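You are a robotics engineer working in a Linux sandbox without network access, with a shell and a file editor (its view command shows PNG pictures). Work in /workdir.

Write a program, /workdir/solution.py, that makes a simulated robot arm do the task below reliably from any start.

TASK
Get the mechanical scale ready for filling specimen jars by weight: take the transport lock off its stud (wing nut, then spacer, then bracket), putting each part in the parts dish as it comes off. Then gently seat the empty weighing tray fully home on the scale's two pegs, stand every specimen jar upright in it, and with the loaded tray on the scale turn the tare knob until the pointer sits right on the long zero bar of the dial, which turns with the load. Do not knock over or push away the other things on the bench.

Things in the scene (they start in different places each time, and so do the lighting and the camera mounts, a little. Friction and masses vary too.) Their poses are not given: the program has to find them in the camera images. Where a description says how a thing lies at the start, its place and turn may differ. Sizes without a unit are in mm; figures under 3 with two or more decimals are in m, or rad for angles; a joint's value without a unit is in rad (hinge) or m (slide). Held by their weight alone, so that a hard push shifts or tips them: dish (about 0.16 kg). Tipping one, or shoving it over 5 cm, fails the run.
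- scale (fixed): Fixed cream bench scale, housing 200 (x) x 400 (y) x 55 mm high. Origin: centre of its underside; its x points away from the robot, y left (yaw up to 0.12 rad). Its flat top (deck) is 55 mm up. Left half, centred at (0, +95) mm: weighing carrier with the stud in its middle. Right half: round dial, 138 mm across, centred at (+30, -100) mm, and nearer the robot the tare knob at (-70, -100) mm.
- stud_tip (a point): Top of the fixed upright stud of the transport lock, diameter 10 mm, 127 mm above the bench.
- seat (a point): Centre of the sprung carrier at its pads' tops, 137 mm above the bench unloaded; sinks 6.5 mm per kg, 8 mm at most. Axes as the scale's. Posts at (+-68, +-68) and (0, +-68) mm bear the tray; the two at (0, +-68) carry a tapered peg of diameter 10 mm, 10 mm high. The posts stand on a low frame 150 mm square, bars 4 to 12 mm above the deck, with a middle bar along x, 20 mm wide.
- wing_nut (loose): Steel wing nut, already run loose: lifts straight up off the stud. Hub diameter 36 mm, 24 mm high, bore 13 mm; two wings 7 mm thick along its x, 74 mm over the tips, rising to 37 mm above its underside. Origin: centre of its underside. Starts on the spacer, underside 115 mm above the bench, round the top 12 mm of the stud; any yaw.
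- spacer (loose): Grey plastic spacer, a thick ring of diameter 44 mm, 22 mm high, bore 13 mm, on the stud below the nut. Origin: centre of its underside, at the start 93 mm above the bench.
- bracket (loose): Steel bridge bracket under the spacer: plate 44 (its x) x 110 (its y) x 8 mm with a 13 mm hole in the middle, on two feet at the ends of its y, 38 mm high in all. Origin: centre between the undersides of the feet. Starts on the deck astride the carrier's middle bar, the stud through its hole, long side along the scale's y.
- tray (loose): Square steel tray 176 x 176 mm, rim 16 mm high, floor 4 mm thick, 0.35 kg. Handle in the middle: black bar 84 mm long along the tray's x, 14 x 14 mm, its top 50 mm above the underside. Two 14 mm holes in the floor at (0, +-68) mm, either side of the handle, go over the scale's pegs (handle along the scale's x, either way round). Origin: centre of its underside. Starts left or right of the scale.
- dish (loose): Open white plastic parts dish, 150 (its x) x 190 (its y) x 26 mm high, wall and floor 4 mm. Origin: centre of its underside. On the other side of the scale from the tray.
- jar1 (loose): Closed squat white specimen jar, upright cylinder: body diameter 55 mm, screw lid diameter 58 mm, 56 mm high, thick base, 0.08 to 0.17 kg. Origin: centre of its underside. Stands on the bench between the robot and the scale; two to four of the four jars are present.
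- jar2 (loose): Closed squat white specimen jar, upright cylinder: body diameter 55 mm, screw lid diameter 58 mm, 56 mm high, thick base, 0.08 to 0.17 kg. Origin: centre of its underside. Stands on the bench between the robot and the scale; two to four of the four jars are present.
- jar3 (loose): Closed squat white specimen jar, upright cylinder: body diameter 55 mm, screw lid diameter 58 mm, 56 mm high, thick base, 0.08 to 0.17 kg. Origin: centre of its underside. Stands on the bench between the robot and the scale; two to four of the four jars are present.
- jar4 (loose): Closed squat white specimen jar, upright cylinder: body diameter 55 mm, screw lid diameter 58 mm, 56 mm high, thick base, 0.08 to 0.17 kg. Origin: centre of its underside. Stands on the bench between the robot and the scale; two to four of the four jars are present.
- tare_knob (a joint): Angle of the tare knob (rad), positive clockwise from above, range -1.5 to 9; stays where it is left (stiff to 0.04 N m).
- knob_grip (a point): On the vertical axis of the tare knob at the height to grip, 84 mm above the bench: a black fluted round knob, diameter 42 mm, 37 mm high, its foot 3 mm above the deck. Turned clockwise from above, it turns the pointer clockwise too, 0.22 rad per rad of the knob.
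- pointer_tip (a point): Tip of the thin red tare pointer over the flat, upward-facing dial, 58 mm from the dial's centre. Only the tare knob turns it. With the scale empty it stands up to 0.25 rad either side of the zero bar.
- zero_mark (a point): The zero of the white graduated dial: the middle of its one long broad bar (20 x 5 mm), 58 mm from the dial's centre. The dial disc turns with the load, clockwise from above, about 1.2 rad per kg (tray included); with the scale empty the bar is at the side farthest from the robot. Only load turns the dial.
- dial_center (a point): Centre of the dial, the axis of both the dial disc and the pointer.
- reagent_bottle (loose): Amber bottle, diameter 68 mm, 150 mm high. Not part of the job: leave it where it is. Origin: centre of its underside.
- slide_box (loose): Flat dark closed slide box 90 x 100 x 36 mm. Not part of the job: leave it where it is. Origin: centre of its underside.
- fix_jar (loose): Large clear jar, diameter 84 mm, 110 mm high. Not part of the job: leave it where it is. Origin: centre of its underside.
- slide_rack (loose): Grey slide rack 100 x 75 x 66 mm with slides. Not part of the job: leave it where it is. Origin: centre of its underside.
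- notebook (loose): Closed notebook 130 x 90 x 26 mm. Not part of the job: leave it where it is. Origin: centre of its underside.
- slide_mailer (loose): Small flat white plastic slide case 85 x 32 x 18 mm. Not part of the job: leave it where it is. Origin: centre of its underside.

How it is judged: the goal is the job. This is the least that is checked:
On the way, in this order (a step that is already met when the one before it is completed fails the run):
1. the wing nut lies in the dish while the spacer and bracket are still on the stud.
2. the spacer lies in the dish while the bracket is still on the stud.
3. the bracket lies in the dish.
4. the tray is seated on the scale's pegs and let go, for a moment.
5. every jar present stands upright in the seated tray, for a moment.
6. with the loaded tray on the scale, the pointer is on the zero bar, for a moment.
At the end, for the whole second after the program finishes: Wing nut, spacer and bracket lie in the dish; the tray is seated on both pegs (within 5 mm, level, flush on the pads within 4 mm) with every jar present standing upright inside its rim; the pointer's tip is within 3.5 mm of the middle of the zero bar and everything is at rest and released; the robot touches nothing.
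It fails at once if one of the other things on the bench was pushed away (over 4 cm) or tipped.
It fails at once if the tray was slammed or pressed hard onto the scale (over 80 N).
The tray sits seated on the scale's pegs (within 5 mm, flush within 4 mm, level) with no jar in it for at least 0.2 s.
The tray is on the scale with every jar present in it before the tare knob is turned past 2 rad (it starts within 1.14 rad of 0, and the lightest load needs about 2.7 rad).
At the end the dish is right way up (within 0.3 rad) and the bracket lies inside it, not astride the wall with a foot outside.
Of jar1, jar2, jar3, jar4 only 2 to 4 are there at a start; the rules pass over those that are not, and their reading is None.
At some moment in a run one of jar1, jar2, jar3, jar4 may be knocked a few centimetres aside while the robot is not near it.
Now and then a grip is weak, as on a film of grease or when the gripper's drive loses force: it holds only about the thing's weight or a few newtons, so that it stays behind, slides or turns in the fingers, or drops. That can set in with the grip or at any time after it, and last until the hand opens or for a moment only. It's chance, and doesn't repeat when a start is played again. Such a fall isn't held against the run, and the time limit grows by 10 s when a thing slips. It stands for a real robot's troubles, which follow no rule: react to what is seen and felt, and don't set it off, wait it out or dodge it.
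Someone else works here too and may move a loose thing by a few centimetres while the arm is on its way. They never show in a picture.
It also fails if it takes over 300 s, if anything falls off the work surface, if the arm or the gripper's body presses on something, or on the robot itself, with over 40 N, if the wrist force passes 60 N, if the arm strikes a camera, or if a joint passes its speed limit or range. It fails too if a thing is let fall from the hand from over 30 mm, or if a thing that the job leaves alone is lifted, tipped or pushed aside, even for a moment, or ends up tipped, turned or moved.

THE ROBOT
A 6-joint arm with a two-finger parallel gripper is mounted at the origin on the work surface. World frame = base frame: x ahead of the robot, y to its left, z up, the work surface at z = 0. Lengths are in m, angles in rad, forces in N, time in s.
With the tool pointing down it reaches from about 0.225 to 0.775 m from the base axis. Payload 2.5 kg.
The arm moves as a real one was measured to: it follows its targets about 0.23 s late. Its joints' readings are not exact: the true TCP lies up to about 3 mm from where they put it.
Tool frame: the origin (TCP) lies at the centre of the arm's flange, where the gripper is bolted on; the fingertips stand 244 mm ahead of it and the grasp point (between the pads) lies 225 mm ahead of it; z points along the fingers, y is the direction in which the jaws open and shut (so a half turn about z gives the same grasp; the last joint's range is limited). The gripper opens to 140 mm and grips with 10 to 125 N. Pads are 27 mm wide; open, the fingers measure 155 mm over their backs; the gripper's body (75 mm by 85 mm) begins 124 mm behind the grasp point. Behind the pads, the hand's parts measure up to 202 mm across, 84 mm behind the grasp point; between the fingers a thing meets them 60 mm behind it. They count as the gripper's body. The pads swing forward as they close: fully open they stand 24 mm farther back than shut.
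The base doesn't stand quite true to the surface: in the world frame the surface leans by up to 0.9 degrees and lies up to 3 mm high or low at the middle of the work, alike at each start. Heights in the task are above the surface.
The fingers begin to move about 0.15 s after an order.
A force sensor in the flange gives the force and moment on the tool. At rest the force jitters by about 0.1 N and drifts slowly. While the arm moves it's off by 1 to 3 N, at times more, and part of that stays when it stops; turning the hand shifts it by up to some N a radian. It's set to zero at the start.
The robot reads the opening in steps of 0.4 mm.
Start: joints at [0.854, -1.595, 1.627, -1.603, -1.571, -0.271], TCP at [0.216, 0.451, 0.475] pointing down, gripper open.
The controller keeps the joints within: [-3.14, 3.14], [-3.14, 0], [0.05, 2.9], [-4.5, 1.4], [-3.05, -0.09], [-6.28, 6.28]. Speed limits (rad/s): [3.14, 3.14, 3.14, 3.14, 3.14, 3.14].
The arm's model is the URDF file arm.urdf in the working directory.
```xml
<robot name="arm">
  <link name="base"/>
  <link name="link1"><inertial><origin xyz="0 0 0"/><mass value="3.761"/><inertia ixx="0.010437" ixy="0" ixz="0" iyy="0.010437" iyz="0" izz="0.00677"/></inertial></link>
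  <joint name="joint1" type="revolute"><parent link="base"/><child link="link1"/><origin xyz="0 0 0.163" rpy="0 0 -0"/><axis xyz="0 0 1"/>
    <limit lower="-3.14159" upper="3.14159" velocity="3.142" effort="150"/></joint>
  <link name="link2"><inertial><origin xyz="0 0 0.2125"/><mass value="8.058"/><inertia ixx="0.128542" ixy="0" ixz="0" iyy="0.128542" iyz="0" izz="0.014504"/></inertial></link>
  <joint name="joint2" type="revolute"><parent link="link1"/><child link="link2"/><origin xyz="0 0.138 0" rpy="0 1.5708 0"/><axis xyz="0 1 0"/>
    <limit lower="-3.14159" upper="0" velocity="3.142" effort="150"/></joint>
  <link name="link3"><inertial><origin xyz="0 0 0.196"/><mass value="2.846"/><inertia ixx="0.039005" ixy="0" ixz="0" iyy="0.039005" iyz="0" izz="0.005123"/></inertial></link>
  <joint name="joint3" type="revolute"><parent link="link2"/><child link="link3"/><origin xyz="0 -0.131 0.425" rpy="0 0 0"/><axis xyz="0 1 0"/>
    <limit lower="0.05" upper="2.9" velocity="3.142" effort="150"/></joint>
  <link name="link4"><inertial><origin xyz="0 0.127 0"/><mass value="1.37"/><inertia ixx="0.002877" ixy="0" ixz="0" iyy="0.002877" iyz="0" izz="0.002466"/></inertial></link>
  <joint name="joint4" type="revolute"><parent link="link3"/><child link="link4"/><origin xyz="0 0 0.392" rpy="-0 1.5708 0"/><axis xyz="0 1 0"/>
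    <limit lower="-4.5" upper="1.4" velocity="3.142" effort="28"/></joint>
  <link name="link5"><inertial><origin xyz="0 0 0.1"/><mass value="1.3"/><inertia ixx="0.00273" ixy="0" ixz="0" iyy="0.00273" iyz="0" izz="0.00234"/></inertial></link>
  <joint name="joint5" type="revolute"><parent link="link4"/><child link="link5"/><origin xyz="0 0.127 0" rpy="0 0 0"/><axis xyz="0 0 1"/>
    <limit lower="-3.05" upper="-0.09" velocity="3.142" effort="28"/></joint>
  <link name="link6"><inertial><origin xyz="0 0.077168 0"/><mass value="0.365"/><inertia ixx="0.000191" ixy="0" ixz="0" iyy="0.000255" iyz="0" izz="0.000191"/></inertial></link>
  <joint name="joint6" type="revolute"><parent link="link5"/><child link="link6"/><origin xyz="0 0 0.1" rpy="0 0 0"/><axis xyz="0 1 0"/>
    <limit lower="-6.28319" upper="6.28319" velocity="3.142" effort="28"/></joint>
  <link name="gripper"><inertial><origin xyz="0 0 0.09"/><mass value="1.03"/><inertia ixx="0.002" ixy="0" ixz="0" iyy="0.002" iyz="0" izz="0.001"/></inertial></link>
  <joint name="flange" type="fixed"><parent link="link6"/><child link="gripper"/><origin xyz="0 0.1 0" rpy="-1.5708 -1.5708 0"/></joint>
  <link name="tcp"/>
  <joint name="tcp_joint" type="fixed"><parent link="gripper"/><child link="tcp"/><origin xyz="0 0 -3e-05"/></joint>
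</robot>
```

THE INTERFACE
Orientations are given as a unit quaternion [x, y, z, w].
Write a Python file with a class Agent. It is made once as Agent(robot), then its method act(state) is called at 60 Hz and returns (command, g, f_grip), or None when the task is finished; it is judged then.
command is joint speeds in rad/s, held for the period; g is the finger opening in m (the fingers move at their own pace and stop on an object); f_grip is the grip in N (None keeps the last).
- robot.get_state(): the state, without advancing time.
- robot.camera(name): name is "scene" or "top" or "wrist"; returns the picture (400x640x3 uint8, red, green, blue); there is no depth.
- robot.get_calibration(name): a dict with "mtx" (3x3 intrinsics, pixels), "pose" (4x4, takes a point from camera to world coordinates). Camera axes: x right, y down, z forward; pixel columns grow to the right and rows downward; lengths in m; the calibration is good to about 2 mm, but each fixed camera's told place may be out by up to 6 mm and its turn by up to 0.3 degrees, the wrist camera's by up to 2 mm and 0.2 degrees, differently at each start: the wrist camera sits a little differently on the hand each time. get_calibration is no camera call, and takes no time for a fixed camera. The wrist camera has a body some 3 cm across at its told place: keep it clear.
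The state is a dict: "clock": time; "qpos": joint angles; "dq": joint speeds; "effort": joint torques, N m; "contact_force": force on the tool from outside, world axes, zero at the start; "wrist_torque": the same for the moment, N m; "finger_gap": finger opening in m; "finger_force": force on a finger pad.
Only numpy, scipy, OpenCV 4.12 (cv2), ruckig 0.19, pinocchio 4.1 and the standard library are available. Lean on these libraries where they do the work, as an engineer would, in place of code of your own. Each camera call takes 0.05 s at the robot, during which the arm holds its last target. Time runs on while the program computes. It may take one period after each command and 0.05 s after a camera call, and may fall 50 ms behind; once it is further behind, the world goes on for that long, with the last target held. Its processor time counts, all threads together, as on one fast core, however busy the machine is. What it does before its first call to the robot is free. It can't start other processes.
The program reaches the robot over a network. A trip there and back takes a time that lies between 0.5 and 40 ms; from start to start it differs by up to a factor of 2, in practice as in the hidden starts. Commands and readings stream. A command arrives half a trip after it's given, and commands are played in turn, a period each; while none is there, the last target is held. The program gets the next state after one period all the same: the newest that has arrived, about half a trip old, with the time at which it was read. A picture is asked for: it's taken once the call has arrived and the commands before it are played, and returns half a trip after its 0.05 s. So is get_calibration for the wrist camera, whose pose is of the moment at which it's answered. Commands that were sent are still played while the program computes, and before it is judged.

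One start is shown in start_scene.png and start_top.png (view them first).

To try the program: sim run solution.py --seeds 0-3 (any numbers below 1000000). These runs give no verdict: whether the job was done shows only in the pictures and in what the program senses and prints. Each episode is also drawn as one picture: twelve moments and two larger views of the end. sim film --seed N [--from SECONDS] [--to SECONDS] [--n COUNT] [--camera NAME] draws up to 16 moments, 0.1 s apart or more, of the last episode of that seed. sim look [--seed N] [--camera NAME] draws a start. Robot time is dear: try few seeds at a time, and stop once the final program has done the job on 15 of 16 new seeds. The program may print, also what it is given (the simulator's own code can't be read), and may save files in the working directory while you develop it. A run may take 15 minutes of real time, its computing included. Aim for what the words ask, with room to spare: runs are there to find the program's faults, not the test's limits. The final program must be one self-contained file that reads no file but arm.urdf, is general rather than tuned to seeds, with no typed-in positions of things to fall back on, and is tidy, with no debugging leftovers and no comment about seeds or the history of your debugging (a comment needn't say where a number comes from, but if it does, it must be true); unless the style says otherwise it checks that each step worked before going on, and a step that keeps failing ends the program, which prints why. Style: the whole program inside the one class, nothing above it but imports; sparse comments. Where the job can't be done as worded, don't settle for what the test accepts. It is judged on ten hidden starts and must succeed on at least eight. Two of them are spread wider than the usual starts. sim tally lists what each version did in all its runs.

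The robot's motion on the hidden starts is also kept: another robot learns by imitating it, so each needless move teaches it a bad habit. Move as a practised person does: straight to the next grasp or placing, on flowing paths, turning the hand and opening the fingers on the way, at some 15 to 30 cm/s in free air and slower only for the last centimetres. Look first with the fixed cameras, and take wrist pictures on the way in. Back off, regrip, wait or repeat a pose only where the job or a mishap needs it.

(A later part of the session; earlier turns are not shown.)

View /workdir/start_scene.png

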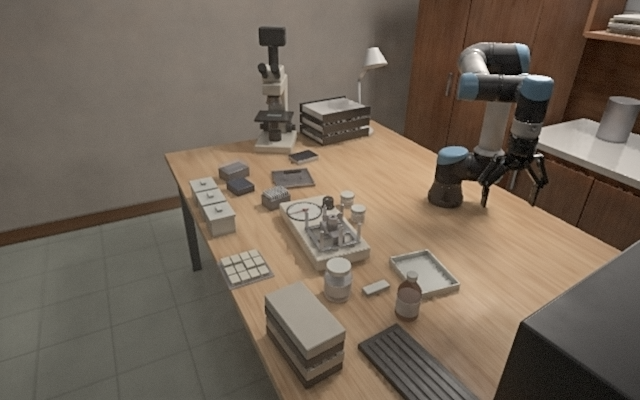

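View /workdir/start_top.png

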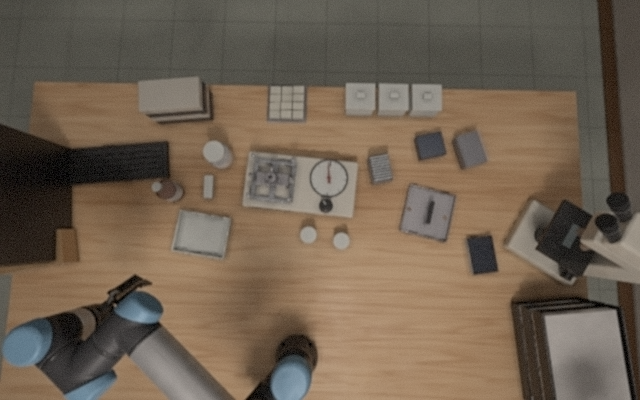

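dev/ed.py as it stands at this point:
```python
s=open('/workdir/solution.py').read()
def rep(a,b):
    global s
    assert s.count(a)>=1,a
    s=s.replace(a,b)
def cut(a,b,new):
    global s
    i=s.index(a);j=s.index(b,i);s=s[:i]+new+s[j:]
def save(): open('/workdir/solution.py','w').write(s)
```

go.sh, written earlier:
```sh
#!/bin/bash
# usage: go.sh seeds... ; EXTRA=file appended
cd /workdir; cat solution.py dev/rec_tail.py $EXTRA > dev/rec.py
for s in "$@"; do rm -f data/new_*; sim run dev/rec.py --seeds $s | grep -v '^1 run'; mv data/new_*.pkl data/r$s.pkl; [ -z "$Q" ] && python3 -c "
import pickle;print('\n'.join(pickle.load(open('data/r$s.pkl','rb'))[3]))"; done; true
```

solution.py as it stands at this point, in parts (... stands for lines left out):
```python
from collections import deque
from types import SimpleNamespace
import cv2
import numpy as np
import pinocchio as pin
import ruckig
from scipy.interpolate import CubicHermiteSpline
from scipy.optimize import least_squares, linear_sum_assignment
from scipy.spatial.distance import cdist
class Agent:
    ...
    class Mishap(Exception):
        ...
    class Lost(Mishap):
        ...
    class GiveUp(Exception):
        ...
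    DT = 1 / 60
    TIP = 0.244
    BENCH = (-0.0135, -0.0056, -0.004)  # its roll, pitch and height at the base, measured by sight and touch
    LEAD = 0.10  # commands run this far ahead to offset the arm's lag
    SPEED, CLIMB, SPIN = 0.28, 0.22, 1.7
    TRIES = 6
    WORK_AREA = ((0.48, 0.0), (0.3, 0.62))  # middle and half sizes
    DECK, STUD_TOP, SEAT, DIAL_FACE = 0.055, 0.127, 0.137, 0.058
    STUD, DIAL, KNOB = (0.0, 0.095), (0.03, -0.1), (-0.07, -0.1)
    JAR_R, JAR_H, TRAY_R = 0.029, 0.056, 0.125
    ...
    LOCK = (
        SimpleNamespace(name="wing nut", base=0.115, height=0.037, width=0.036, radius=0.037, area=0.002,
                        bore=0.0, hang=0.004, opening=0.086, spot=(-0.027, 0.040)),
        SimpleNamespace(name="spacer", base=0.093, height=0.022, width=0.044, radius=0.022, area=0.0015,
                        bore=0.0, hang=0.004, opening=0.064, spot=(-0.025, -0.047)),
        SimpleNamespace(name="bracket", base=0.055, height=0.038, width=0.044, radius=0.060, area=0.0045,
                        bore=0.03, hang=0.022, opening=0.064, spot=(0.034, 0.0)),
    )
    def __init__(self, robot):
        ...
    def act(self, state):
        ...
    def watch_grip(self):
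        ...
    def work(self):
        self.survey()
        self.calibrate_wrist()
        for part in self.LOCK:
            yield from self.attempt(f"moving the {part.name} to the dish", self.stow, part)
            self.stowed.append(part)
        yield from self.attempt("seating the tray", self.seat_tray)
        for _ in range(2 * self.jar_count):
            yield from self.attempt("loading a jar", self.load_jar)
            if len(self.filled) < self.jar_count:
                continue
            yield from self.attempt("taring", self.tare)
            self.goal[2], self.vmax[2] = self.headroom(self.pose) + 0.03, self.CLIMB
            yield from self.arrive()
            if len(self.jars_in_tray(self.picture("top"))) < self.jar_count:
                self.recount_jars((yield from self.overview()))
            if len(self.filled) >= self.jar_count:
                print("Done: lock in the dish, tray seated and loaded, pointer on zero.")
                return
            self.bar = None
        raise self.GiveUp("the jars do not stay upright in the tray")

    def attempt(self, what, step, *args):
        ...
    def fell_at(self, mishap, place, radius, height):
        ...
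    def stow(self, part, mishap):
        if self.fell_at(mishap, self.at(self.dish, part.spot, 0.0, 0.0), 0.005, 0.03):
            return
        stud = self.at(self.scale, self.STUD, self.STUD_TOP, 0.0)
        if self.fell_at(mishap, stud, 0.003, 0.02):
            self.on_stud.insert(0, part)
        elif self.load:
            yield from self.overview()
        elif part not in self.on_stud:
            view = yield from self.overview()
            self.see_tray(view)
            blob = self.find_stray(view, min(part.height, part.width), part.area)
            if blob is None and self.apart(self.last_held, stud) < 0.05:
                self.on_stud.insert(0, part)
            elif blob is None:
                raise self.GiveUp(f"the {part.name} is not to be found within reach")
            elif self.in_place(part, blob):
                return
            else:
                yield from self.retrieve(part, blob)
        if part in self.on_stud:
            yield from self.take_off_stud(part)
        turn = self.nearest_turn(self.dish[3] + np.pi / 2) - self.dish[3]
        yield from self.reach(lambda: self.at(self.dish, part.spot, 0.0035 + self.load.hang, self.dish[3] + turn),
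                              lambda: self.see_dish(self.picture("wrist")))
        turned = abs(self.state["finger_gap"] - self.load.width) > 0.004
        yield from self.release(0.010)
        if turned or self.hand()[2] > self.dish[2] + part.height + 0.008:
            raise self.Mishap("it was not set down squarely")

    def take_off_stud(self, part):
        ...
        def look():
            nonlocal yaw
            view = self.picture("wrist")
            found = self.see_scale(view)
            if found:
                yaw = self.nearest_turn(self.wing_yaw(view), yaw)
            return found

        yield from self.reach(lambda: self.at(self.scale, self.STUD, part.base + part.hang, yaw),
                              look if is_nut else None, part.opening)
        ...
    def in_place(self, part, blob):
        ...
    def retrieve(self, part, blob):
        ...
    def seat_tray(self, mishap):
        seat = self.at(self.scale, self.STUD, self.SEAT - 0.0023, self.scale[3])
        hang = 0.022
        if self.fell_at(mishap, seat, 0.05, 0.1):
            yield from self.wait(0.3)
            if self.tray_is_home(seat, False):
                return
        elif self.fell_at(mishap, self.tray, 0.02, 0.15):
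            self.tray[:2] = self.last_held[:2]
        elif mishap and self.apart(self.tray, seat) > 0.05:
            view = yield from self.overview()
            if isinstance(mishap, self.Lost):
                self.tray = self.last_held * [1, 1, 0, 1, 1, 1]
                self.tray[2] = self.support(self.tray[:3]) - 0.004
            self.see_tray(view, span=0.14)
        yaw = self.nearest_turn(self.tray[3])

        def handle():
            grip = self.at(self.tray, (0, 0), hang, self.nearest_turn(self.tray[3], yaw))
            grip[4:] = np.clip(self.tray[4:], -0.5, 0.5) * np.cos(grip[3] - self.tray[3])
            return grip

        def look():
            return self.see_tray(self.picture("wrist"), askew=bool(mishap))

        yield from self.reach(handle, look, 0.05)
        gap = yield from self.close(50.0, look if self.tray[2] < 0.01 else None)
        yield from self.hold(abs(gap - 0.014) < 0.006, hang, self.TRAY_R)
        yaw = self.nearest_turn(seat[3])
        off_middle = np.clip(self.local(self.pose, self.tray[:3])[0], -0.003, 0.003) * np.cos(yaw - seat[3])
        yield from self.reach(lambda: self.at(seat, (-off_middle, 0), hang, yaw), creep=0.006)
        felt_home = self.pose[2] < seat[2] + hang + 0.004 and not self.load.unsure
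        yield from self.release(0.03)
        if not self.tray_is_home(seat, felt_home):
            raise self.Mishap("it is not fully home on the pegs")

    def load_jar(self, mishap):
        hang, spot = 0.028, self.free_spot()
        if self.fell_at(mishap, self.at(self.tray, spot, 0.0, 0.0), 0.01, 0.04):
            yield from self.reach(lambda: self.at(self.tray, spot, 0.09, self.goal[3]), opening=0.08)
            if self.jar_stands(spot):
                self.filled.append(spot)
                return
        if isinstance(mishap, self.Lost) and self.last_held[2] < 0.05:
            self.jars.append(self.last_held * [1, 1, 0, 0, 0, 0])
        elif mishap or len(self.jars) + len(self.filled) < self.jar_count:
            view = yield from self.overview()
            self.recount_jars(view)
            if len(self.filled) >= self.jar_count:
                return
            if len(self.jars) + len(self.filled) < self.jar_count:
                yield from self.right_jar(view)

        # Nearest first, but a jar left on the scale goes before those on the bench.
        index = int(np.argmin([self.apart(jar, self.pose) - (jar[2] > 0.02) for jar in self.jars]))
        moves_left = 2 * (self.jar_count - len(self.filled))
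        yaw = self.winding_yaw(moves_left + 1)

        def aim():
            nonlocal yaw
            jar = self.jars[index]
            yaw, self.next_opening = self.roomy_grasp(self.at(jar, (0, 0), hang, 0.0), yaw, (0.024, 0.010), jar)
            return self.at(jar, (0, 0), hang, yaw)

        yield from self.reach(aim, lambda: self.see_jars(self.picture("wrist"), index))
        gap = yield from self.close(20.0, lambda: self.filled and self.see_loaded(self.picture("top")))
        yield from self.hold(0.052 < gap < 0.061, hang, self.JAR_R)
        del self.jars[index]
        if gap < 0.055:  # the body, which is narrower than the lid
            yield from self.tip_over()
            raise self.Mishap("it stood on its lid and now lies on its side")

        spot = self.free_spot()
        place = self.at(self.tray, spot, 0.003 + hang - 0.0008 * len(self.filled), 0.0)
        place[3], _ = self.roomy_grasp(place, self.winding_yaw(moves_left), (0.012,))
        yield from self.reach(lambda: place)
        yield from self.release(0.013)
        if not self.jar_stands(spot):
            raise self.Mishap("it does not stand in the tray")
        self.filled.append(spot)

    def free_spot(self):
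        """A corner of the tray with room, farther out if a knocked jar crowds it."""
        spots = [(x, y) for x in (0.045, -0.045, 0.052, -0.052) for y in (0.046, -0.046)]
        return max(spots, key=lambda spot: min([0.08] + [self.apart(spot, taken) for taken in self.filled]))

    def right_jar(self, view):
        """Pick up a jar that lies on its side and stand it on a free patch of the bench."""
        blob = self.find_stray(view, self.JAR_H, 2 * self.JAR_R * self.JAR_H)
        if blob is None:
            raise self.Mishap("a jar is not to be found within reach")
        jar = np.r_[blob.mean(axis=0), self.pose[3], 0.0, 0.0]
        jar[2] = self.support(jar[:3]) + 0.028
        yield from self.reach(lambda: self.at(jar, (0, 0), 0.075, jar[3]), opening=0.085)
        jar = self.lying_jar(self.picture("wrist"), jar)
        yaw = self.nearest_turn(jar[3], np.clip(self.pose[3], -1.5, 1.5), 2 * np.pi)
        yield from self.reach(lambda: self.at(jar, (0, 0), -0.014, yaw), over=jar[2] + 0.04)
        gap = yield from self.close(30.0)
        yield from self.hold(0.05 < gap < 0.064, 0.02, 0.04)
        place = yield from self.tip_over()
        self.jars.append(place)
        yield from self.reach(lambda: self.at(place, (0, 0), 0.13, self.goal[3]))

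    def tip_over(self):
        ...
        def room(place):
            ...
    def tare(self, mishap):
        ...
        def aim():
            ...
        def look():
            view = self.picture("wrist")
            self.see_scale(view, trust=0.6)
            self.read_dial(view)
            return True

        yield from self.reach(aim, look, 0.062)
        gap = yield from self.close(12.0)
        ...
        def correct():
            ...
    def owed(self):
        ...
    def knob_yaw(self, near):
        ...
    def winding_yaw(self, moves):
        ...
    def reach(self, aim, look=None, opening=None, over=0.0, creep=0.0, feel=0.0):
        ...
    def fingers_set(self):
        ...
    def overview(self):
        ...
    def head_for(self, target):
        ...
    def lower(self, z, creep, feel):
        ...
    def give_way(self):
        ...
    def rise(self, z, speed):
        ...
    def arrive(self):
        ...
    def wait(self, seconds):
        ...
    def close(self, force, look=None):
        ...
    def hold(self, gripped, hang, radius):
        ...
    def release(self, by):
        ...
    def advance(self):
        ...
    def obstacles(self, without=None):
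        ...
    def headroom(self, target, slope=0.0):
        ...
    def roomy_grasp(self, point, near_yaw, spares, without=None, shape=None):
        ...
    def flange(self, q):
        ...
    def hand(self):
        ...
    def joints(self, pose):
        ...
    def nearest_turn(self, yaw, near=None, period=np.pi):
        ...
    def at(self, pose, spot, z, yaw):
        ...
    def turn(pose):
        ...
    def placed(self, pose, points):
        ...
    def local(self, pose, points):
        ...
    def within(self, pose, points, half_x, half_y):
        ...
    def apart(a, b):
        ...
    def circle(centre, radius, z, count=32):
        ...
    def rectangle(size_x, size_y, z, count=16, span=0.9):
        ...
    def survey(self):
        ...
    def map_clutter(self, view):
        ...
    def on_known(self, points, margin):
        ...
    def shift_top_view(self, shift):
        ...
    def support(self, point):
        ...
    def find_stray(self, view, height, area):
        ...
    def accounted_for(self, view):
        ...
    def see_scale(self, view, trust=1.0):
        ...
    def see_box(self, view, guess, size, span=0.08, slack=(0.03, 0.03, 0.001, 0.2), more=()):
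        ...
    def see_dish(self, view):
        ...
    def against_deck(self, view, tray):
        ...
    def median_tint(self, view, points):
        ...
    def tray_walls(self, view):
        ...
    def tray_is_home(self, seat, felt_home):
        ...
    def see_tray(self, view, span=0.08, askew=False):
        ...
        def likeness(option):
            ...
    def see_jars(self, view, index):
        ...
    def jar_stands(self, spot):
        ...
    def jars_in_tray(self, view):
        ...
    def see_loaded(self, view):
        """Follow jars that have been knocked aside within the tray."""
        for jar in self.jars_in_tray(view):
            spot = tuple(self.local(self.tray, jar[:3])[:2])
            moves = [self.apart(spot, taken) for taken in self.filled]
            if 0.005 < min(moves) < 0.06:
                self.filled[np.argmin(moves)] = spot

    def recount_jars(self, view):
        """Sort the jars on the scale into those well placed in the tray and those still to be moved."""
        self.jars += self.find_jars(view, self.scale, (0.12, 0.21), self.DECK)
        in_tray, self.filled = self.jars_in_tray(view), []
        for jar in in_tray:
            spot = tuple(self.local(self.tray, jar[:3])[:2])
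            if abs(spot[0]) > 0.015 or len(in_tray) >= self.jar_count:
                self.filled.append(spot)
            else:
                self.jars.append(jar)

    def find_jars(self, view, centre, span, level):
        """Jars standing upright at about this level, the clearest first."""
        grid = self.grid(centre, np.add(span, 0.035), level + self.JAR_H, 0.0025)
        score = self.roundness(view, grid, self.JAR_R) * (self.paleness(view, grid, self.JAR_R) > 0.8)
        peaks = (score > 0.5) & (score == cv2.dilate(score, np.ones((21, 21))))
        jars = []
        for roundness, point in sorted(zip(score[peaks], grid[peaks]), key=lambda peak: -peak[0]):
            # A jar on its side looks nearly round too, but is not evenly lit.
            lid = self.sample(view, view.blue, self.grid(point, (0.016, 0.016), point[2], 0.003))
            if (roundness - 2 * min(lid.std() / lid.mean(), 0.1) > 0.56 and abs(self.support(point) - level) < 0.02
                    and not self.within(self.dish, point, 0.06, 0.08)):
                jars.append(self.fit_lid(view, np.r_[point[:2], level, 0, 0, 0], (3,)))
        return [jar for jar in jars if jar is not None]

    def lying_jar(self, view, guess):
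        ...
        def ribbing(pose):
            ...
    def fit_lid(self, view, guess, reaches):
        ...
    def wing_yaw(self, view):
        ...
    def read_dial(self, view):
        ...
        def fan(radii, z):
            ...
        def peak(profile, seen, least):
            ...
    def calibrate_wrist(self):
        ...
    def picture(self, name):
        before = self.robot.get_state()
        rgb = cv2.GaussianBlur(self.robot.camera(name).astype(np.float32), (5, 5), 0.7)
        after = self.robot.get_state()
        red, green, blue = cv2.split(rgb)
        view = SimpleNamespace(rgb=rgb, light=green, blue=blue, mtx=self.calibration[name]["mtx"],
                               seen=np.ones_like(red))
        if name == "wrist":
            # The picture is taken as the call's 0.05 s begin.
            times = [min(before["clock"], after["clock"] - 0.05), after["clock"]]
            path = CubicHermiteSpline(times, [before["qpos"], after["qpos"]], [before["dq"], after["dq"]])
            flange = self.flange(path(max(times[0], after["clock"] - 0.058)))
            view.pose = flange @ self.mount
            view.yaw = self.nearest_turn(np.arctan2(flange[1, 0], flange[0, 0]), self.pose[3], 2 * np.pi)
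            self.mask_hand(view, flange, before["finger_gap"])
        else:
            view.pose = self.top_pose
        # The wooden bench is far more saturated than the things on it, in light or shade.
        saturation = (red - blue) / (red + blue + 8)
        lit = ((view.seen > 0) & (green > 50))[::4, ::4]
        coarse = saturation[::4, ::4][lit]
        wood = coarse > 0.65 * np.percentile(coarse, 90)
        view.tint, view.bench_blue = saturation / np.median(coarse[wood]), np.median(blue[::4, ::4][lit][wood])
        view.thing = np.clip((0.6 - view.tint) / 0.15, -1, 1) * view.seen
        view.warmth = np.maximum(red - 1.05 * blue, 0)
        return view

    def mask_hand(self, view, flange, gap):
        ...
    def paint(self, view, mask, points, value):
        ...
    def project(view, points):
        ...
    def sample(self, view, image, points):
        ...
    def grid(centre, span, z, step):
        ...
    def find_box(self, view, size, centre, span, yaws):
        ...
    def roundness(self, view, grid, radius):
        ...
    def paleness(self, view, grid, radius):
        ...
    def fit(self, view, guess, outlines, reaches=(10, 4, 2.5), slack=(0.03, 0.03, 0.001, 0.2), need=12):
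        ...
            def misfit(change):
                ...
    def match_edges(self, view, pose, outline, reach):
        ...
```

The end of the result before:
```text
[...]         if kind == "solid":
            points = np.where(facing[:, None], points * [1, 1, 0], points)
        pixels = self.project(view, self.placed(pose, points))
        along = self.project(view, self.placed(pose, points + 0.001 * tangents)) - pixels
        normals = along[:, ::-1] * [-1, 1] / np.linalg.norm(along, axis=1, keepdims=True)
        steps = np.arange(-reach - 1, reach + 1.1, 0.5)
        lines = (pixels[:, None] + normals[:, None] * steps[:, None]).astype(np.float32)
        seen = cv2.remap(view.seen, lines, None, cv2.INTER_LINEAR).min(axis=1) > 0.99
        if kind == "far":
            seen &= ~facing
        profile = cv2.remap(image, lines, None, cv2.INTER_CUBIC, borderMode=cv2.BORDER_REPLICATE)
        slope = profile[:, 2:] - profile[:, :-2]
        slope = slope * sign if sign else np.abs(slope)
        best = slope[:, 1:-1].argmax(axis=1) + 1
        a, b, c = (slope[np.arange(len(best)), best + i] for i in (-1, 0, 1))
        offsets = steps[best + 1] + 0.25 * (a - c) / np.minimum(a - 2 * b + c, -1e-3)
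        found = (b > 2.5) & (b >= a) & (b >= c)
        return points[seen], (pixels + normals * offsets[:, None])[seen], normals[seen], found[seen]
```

```bash
cd /workdir && sim film --seed 105 --camera top --from 51 --to 70 --n 16; cat dev/off.py dev/go.sh dev/d3.py; ls data | head -80
```

```text
picture: /workdir/pics/part_3_105.png
import sys,pickle,cv2,numpy as np,time,glob
sys.path.insert(0,'/workdir')
from solution import Agent
np.set_printoptions(precision=1,suppress=True,linewidth=190)
D0=pickle.load(open('data/s0.pkl','rb'))
class Fake:
    def __init__(s,d=D0): s.d=dict(d)
    def get_state(s): return s.d['state']
    def get_calibration(s,n): return s.d[n][1]
    def camera(s,n): return s.d[n][0]
def draw(a,v,im,pts,col,k=1):
    for u in a.project(v,pts): cv2.circle(im,tuple(((u+.5)*k).astype(int).tolist()),1,col,-1)
def tile(ims,n,f='data/m.png'):
    ims=list(ims)+[ims[0]*0]*(-len(ims)%n)
    cv2.imwrite(f,np.vstack([np.hstack(ims[i:i+n]) for i in range(0,len(ims),n)]))
def load(s):
    return pickle.load(open(f'data/r{s}.pkl','rb'))
def replay(p,C):
    import copy
    f=Fake();a=Agent(f);a.calibration=C;f.d['state']=a.state=p['st'];f.d[p['name']]=(p['im'],None)
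    for k,v in copy.deepcopy(p['attrs']).items():setattr(a,k,v)
    a.on_stud=list(a.LOCK[3-p['n']:]);a.clutter=np.zeros((0,3));v=a.picture(p['name']);v.pose=p['pose'];return a,v
#!/bin/bash
# usage: go.sh seeds... ; EXTRA=file appended
cd /workdir; cat solution.py dev/rec_tail.py $EXTRA > dev/rec.py
for s in "$@"; do rm -f data/new_*; sim run dev/rec.py --seeds $s | grep -v '^1 run'; mv data/new_*.pkl data/r$s.pkl; [ -z "$Q" ] && python3 -c "
import pickle;print('\n'.join(pickle.load(open('data/r$s.pkl','rb'))[3]))"; done; true

_w('jars_in_tray',lambda s,r:f'{len(r)==len(s.filled)} LOADED {len(r)}/{len(s.filled)} '+' '.join(str(s.local(s.tray,j[:3])[:2]*1e3) for j in r))
a.png
b.png
m.png
m2.png
p1.pkl
r1.pkl
r10.pkl
r11.pkl
r15.pkl
r17.pkl
r21.pkl
r3.pkl
r32.pkl
r38.pkl
r4.pkl
r43.pkl
r45.pkl
r48.pkl
r49.pkl
r5.pkl
r6.pkl
r7.pkl
r8.pkl
r9006.pkl
s0.pkl
s1.pkl
top
```

View /workdir/pics/part_3_105.png

```bash
cd /workdir && sim film --seed 105 --camera top --from 52 --to 52.1 --n 1; cat dev/rec_tail.py
```

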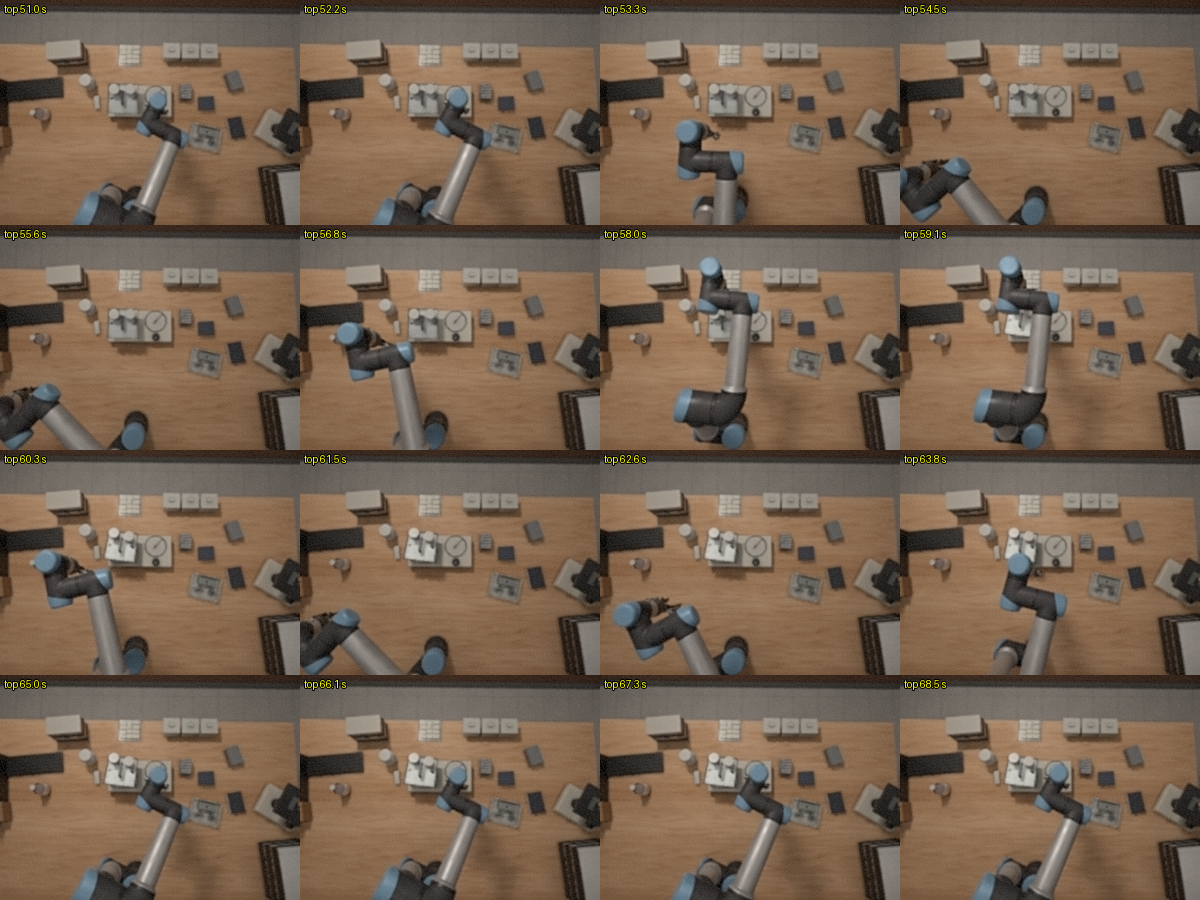

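```text
picture: /workdir/pics/part_4_105.png

import pickle, time, copy
Base=Agent
np.set_printoptions(precision=1,suppress=True,linewidth=190)
class Agent(Base):
    def __init__(s,robot):
        s.L=[];s.P=[];s.T=[];cam=robot.camera
        class R:
            get_state=staticmethod(robot.get_state);get_calibration=staticmethod(robot.get_calibration)
            @staticmethod
            def camera(n):
                s.im=cam(n);return s.im
        super().__init__(R)
    def say(s,*a): s.T.append(' '.join(str(x) for x in (f"{s.state['clock']:.2f}",)+a))
    def picture(s,name):
        v=super().picture(name)
        s.P.append(dict(name=name,im=s.im,pose=v.pose.copy(),st=s.state,attrs=copy.deepcopy({k:getattr(s,k,None) for k in 'scale tray dish jars filled load goal pose mount bar pointer jar_count last_held top_pose'.split()}),n=len(s.on_stud)))
        return v
    def fit(s,*a,**k):
        r=super().fit(*a,**k);s.lastfit=None if r is None else r*1e3;return r
    def hook(s,r): return r
    def act(s,st):
        r=None
        try:
            r=super().act(st)
            s.L.append((st,s.pose.copy(),s.q.copy(),s.opening))
            return r and s.hook(r)
        finally:
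            if r is None: pickle.dump((s.L,s.P,s.calibration,s.T),open(f'data/new_{s.calibration["top"]["pose"][0,3]*1e8:.0f}.pkl','wb'))
def _w(n,f):
    def g(s,*a,**k):
        t=time.process_time();r=getattr(Base,n)(s,*a,**k);s.say(n,f(s,r),f'{(time.process_time()-t)*1e3:.0f}ms');return r
    if hasattr(Base,n):setattr(Agent,n,g)
_w('see_scale',lambda s,r:f'{r} {s.scale*1e3} yaw {s.pose[3]:.2f}');_w('see_dish',lambda s,r:f'{r} {s.dish*1e3}');_w('see_tray',lambda s,r:f'{r} {s.tray*1e3}')
_w('see_jars',lambda s,r:f'{r} '+' '.join(str(j[:3]*1e3) for j in s.jars));_w('wing_yaw',lambda s,r:r);_w('read_dial',lambda s,r:f'{r} {s.pointer:.3f} {s.bar or 0:.3f}');_w('calibrate_wrist',lambda s,r:s.mount[:3,3]*1e3)
for _n in 'tray_in_hand tray_is_home jar_stands still_on_stud find_stray lying_jar stray_grasp'.split(): _w(_n,lambda s,r:(f'{len(r)} {r.mean(0)*1e3}' if r.ndim>1 else r*1e3) if isinstance(r,np.ndarray) else f'{r} {s.lastfit}')
def _g(n):
    def g(s,*a,**k):
        f0=np.median(s.forces,axis=0);i=len(s.L);r=yield from getattr(Base,n)(s,*a,**k)
        F=np.array([l[0]['contact_force'] for l in s.L[i-1:]])-f0
        s.say(' ',n,r,'at',s.hand()*1e3,f"yaw {s.pose[3]:.2f} gap {s.state['finger_gap']*1e3:.1f} ff {s.state['finger_force']:.1f} dF",F[-1],'max',np.abs(F).max(0));return r
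    setattr(Agent,n,g)
for _n in ('close','lower','rise','arrive'):_g(_n)
```

```bash
cd /workdir/dev && cat > e99.py <<'EOF'
from ed import *
rep('after["clock"] - 0.058','after["clock"] - 0.054')
rep('''            if len(self.jars_in_tray(self.picture("top"))) < self.jar_count:
                self.recount_jars((yield from self.overview()))
''','''            if self.find_jars(self.picture("top"), *self.WORK_AREA, 0.0):
                yield from self.recount_jars()
''')
rep('''        if self.fell_at(mishap, self.at(self.tray, spot, 0.0, 0.0), 0.01, 0.04):
            yield from self.reach(lambda: self.at(self.tray, spot, 0.09, self.goal[3]), opening=0.08)
            if self.jar_stands(spot):
                self.filled.append(spot)
                return
''','''        if self.fell_at(mishap, self.at(self.tray, spot, 0.0, 0.0), 0.01, 0.04) and (yield from self.confirm_jar(spot)):
            return
''')
rep('''            view = yield from self.overview()
            self.recount_jars(view)
            if len(self.filled) >= self.jar_count:
                return
            if len(self.jars) + len(self.filled) < self.jar_count:
                yield from self.right_jar(view)
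''','''            view = yield from self.recount_jars()
            if len(self.jars) + len(self.filled) < self.jar_count:
                yield from self.right_jar(view)
            if not self.jars or len(self.filled) >= self.jar_count:
                return
''')
cut('    def recount_jars(self, view):','    def find_jars(','')
rep('''    def right_jar(self, view):
''','''    def confirm_jar(self, spot):
        yield from self.reach(lambda: self.at(self.tray, spot, 0.09, self.goal[3]), opening=0.08)
        if stands := self.jar_stands(spot):
            self.filled.append(spot)
        return stands

    def recount_jars(self):
        view = yield from self.overview()
        self.jars += self.find_jars(view, self.scale, (0.12, 0.21), self.DECK)
        in_tray, loaded, self.filled = self.jars_in_tray(view), self.filled, []
        for jar in in_tray:
            self.count_jar(jar, last=len(in_tray) >= self.jar_count)
        # From above a lid can match the tray's shade, so the wrist camera has the last word.
        for spot in loaded:
            if (len(self.jars) + len(self.filled) < self.jar_count
                    and all(self.apart(spot, taken) > 0.04 for taken in self.filled)):
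                yield from self.confirm_jar(spot)
        return view

    def count_jar(self, jar, last):
        """A jar standing in the tray stays there, unless it takes up the room of others still to come."""
        spot = tuple(self.local(self.tray, jar[:3])[:2])
        if self.within(self.tray, jar[:3], 0.07, 0.07) and (last or abs(spot[0]) > 0.015):
            self.filled.append(spot)
        else:
            self.jars.append(jar)

    def right_jar(self, view):
''')
rep('''        jar = self.lying_jar(self.picture("wrist"), jar)
''','''        view = self.picture("wrist")
        if standing := self.find_jars(view, jar, (0.005, 0.005), jar[2] - 0.028):
            known = self.jars + [self.at(self.tray, spot, 0.0, 0.0) for spot in self.filled]
            if any(self.apart(standing[0], other) < self.JAR_R for other in known):
                raise self.Mishap("a jar is not to be found within reach")
            return self.count_jar(standing[0], last=len(self.filled) + 1 >= self.jar_count)
        jar = self.lying_jar(view, jar)
''')
save()
EOF
python3 e99.py; cd ..; grep -n "def find_jars" -B6 solution.py; awk 'length>120' solution.py; EXTRA="dev/d3.py" dev/go.sh 105 | tail -60
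```

```text
893-        for jar in self.jars_in_tray(view):
894-            spot = tuple(self.local(self.tray, jar[:3])[:2])
895-            moves = [self.apart(spot, taken) for taken in self.filled]
896-            if 0.005 < min(moves) < 0.06:
897-                self.filled[np.argmin(moves)] = spot
898-
899:    def find_jars(self, view, centre, span, level):
4.00 see_scale True [608.3 -12.4  -0.7  18.4   0.    0. ] yaw 0.28 4ms
4.34   close 0.033915 at [606.8  82.5 118.2] yaw 0.28 gap 33.9 ff 14.9 dF [-0.   0.2  1.3] max [0.7 1.4 8.4]
4.56   rise None at [606.6  82.5 120.7] yaw 0.28 gap 33.9 ff 14.7 dF [ 0.6 -0.2 -1.8] max [1.2 0.6 1.8]
6.56 see_dish False [ 361.3 -446.8    0.  -205.     0.     0. ] 15ms
7.04 see_dish True [ 384.1 -432.8   -0.1 -197.7    0.     0. ] 16ms
7.42 see_dish True [ 385.4 -431.4   -0.4 -198.     0.     0. ] 20ms
8.52   lower None at [ 366.7 -386.8    8.3] yaw 1.37 gap 33.9 ff 14.7 dF [ 0.4  1.4 -0.4] max [1.2 2.3 1.5]
11.93   lower None at [606.6  82.5 100.4] yaw 1.59 gap 63.8 ff 0.0 dF [ 0.8 -0.6 -0.1] max [1.4 1.1 2.3]
12.03 see_scale True [608.5 -12.5  -0.8  18.9   0.    0. ] yaw 1.59 7ms
12.28   close 0.042294 at [606.7  82.6  96.7] yaw 1.59 gap 42.3 ff 12.5 dF [-0.9 -0.4  3.5] max [ 3.6  0.5 15.6]
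13.90   lower None at [606.7  82.5 100.1] yaw 1.59 gap 63.8 ff 0.0 dF [-0.2 -0.5 -0.4] max [0.8 1.1 1.5]
14.00 see_scale True [608.4 -12.5  -0.8  18.7   0.    0. ] yaw 1.59 4ms
14.25   close 0.042294 at [606.8  82.5  96.5] yaw 1.59 gap 42.3 ff 12.4 dF [-0.8  0.3  3.4] max [ 3.3  0.7 16.4]
14.65   rise None at [606.8  82.5 115.9] yaw 1.59 gap 41.1 ff 0.0 dF [ 0.6 -0.1 -0.7] max [0.8 1.  3.8]
15.90   lower None at [606.7  82.4 100.5] yaw 1.59 gap 63.8 ff 0.0 dF [-0.3  0.1 -0.9] max [1.3 1.1 2. ]
16.00 see_scale True [608.5 -12.5  -0.8  18.4   0.    0. ] yaw 1.59 4ms
16.25   close 0.042294 at [606.8  82.4  96.5] yaw 1.59 gap 42.3 ff 12.7 dF [-0.8 -0.5  4.2] max [ 1.7  0.7 15.9]
16.65   rise None at [606.8  82.5 115.9] yaw 1.59 gap 42.3 ff 12.4 dF [-0.7  0.3 -2.4] max [0.9 1.2 4.1]
18.82 see_dish True [ 385.6 -432.9    0.1 -193.     0.     0. ] 19ms
19.36 see_dish True [ 384.  -432.2   -0.5 -197.2    0.     0. ] 16ms
20.39   lower None at [ 350.2 -473.4    8.3] yaw 1.37 gap 42.3 ff 12.4 dF [-0.2  0.9  0.6] max [1.4 1.9 2. ]
24.16   lower None at [606.8  82.4  80.5] yaw 1.59 gap 63.8 ff 0.0 dF [-0.9 -0.2  0.4] max [1.  1.5 2.4]
24.26 see_scale True [608.5 -12.6  -0.9  18.3   0.    0. ] yaw 1.59 4ms
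24.51   close 0.043491 at [606.8  82.4  76.5] yaw 1.59 gap 43.5 ff 12.4 dF [-0.5 -0.3  4.3] max [ 0.9  0.5 10.2]
24.98   rise None at [606.8  82.4 103.4] yaw 1.59 gap 43.5 ff 12.0 dF [ 0.3  0.2 -2.2] max [1.1 0.5 4.3]
27.12 see_dish False [ 384.  -432.2   -0.5 -197.2    0.     0. ] 16ms
27.67 see_dish True [ 384.9 -432.9   -0.1 -198.5    0.     0. ] 15ms
28.77   lower None at [ 418.1 -439.4   26.4] yaw 1.37 gap 43.5 ff 12.0 dF [-0.1  0.2 -0.9] max [1.6 1.6 2.3]
32.17 see_tray True [ 497.5  428.6    0.8 1639.8    0.     0. ] 19ms
32.68 see_tray True [ 498.5  429.2    0.6 1641.9    0.     0. ] 19ms
33.42   lower None at [498.5 429.2  26.6] yaw 1.64 gap 49.9 ff 0.0 dF [-0.7  0.4 -0.9] max [0.9 1.9 2.9]
33.52 see_tray True [ 498.7  428.6    0.5 1642.     0.     0. ] 16ms
33.81   close 0.01197 at [498.6 429.3  22.9] yaw 1.64 gap 12.0 ff 51.8 dF [-0.7 -0.3  2.4] max [10.1  1.2 16. ]
37.38   lower None at [606.2  82.3 156.9] yaw 3.16 gap 12.0 ff 51.5 dF [-0.8 -0.3  3.8] max [1.3 1.5 3.8]
37.56 read_dial False -0.118 0.000 4ms
37.56 tray_is_home True [606.7  81.5 132.1  20.    0.    0. ] 17ms
38.41 see_jars True [425.5  97.1   0. ] [407.9 238.   -0.2] 8ms
39.11 see_jars True [425.   98.2  -0.1] [407.5 238.7  -0.3] 8ms
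40.02   lower None at [425.1  98.2  32. ] yaw 3.16 gap 82.2 ff 0.0 dF [ 0.9  0.1 -2.2] max [2.1 1.8 2.7]
40.35   close 0.057057 at [425.2  98.3  28.2] yaw 3.16 gap 57.1 ff 19.6 dF [-1.7  0.5  7.1] max [ 3.1  1.3 11.8]
43.37   lower None at [650.8 128.4 166. ] yaw 3.94 gap 56.7 ff 20.4 dF [-0.   0.1  2.1] max [2.2 1.3 3. ]
43.55 jar_stands True [651.6 128.6 136.6   0.    0.    0. ] 11ms
44.72 see_jars True [408.3 239.8  -0.2] 10ms
45.53 see_jars True [409.1 240.9  -0.3] 8ms
46.25   lower None at [409.1 240.9  32.2] yaw 3.70 gap 82.2 ff 0.0 dF [ 0.8 -1.  -0.4] max [1.1 2.1 1.3]
46.35 jars_in_tray True LOADED 1/1 [46.  44.3] 7ms
46.61   close 0.057057 at [409.3 241.   28.1] yaw 3.70 gap 57.1 ff 19.8 dF [-1.9 -0.2  6.9] max [2.9 3.  6.9]
49.77   lower None at [652.5  36.4 165.2] yaw 2.40 gap 56.7 ff 20.2 dF [-0.6  0.   2.3] max [1.7 2.6 2.3]
49.96 jar_stands True [652.5  36.4 135.8   0.    0.    0. ] 11ms
50.79 see_scale True [608.1 -13.2  -0.8  17.4   0.    0. ] yaw 2.40 4ms
50.79 read_dial False -0.118 0.000 4ms
51.48 see_scale True [606.9 -12.7  -1.   18.7   0.    0. ] yaw 2.40 4ms
51.48 read_dial False -0.118 -0.721 4ms
52.18   lower None at [ 538.8 -114.    74.7] yaw 2.41 gap 61.8 ff 0.0 dF [ 0.4  1.5 -1.2] max [1.  2.7 3.7]
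52.50   close 0.040698 at [ 539.1 -113.8   71.4] yaw 2.41 gap 40.7 ff 15.2 dF [-0.   2.6  4.8] max [ 4.2  6.8 13.1]
53.88 read_dial True -0.505 -0.736 5ms
54.85   arrive None at [ 538.3 -113.3   71.3] yaw -0.37 gap 40.7 ff 16.0 dF [-0.8  0.   2.6] max [1.8 1.6 3.4]
54.85 read_dial True -0.735 -0.736 4ms
55.08 read_dial True -0.739 -0.736 7ms
55.92   arrive None at [ 539.  -114.1  131. ] yaw -0.37 gap 60.6 ff 0.0 dF [ 10.7  -6.8 -14.1] max [11.6  7.6 15.3]
```

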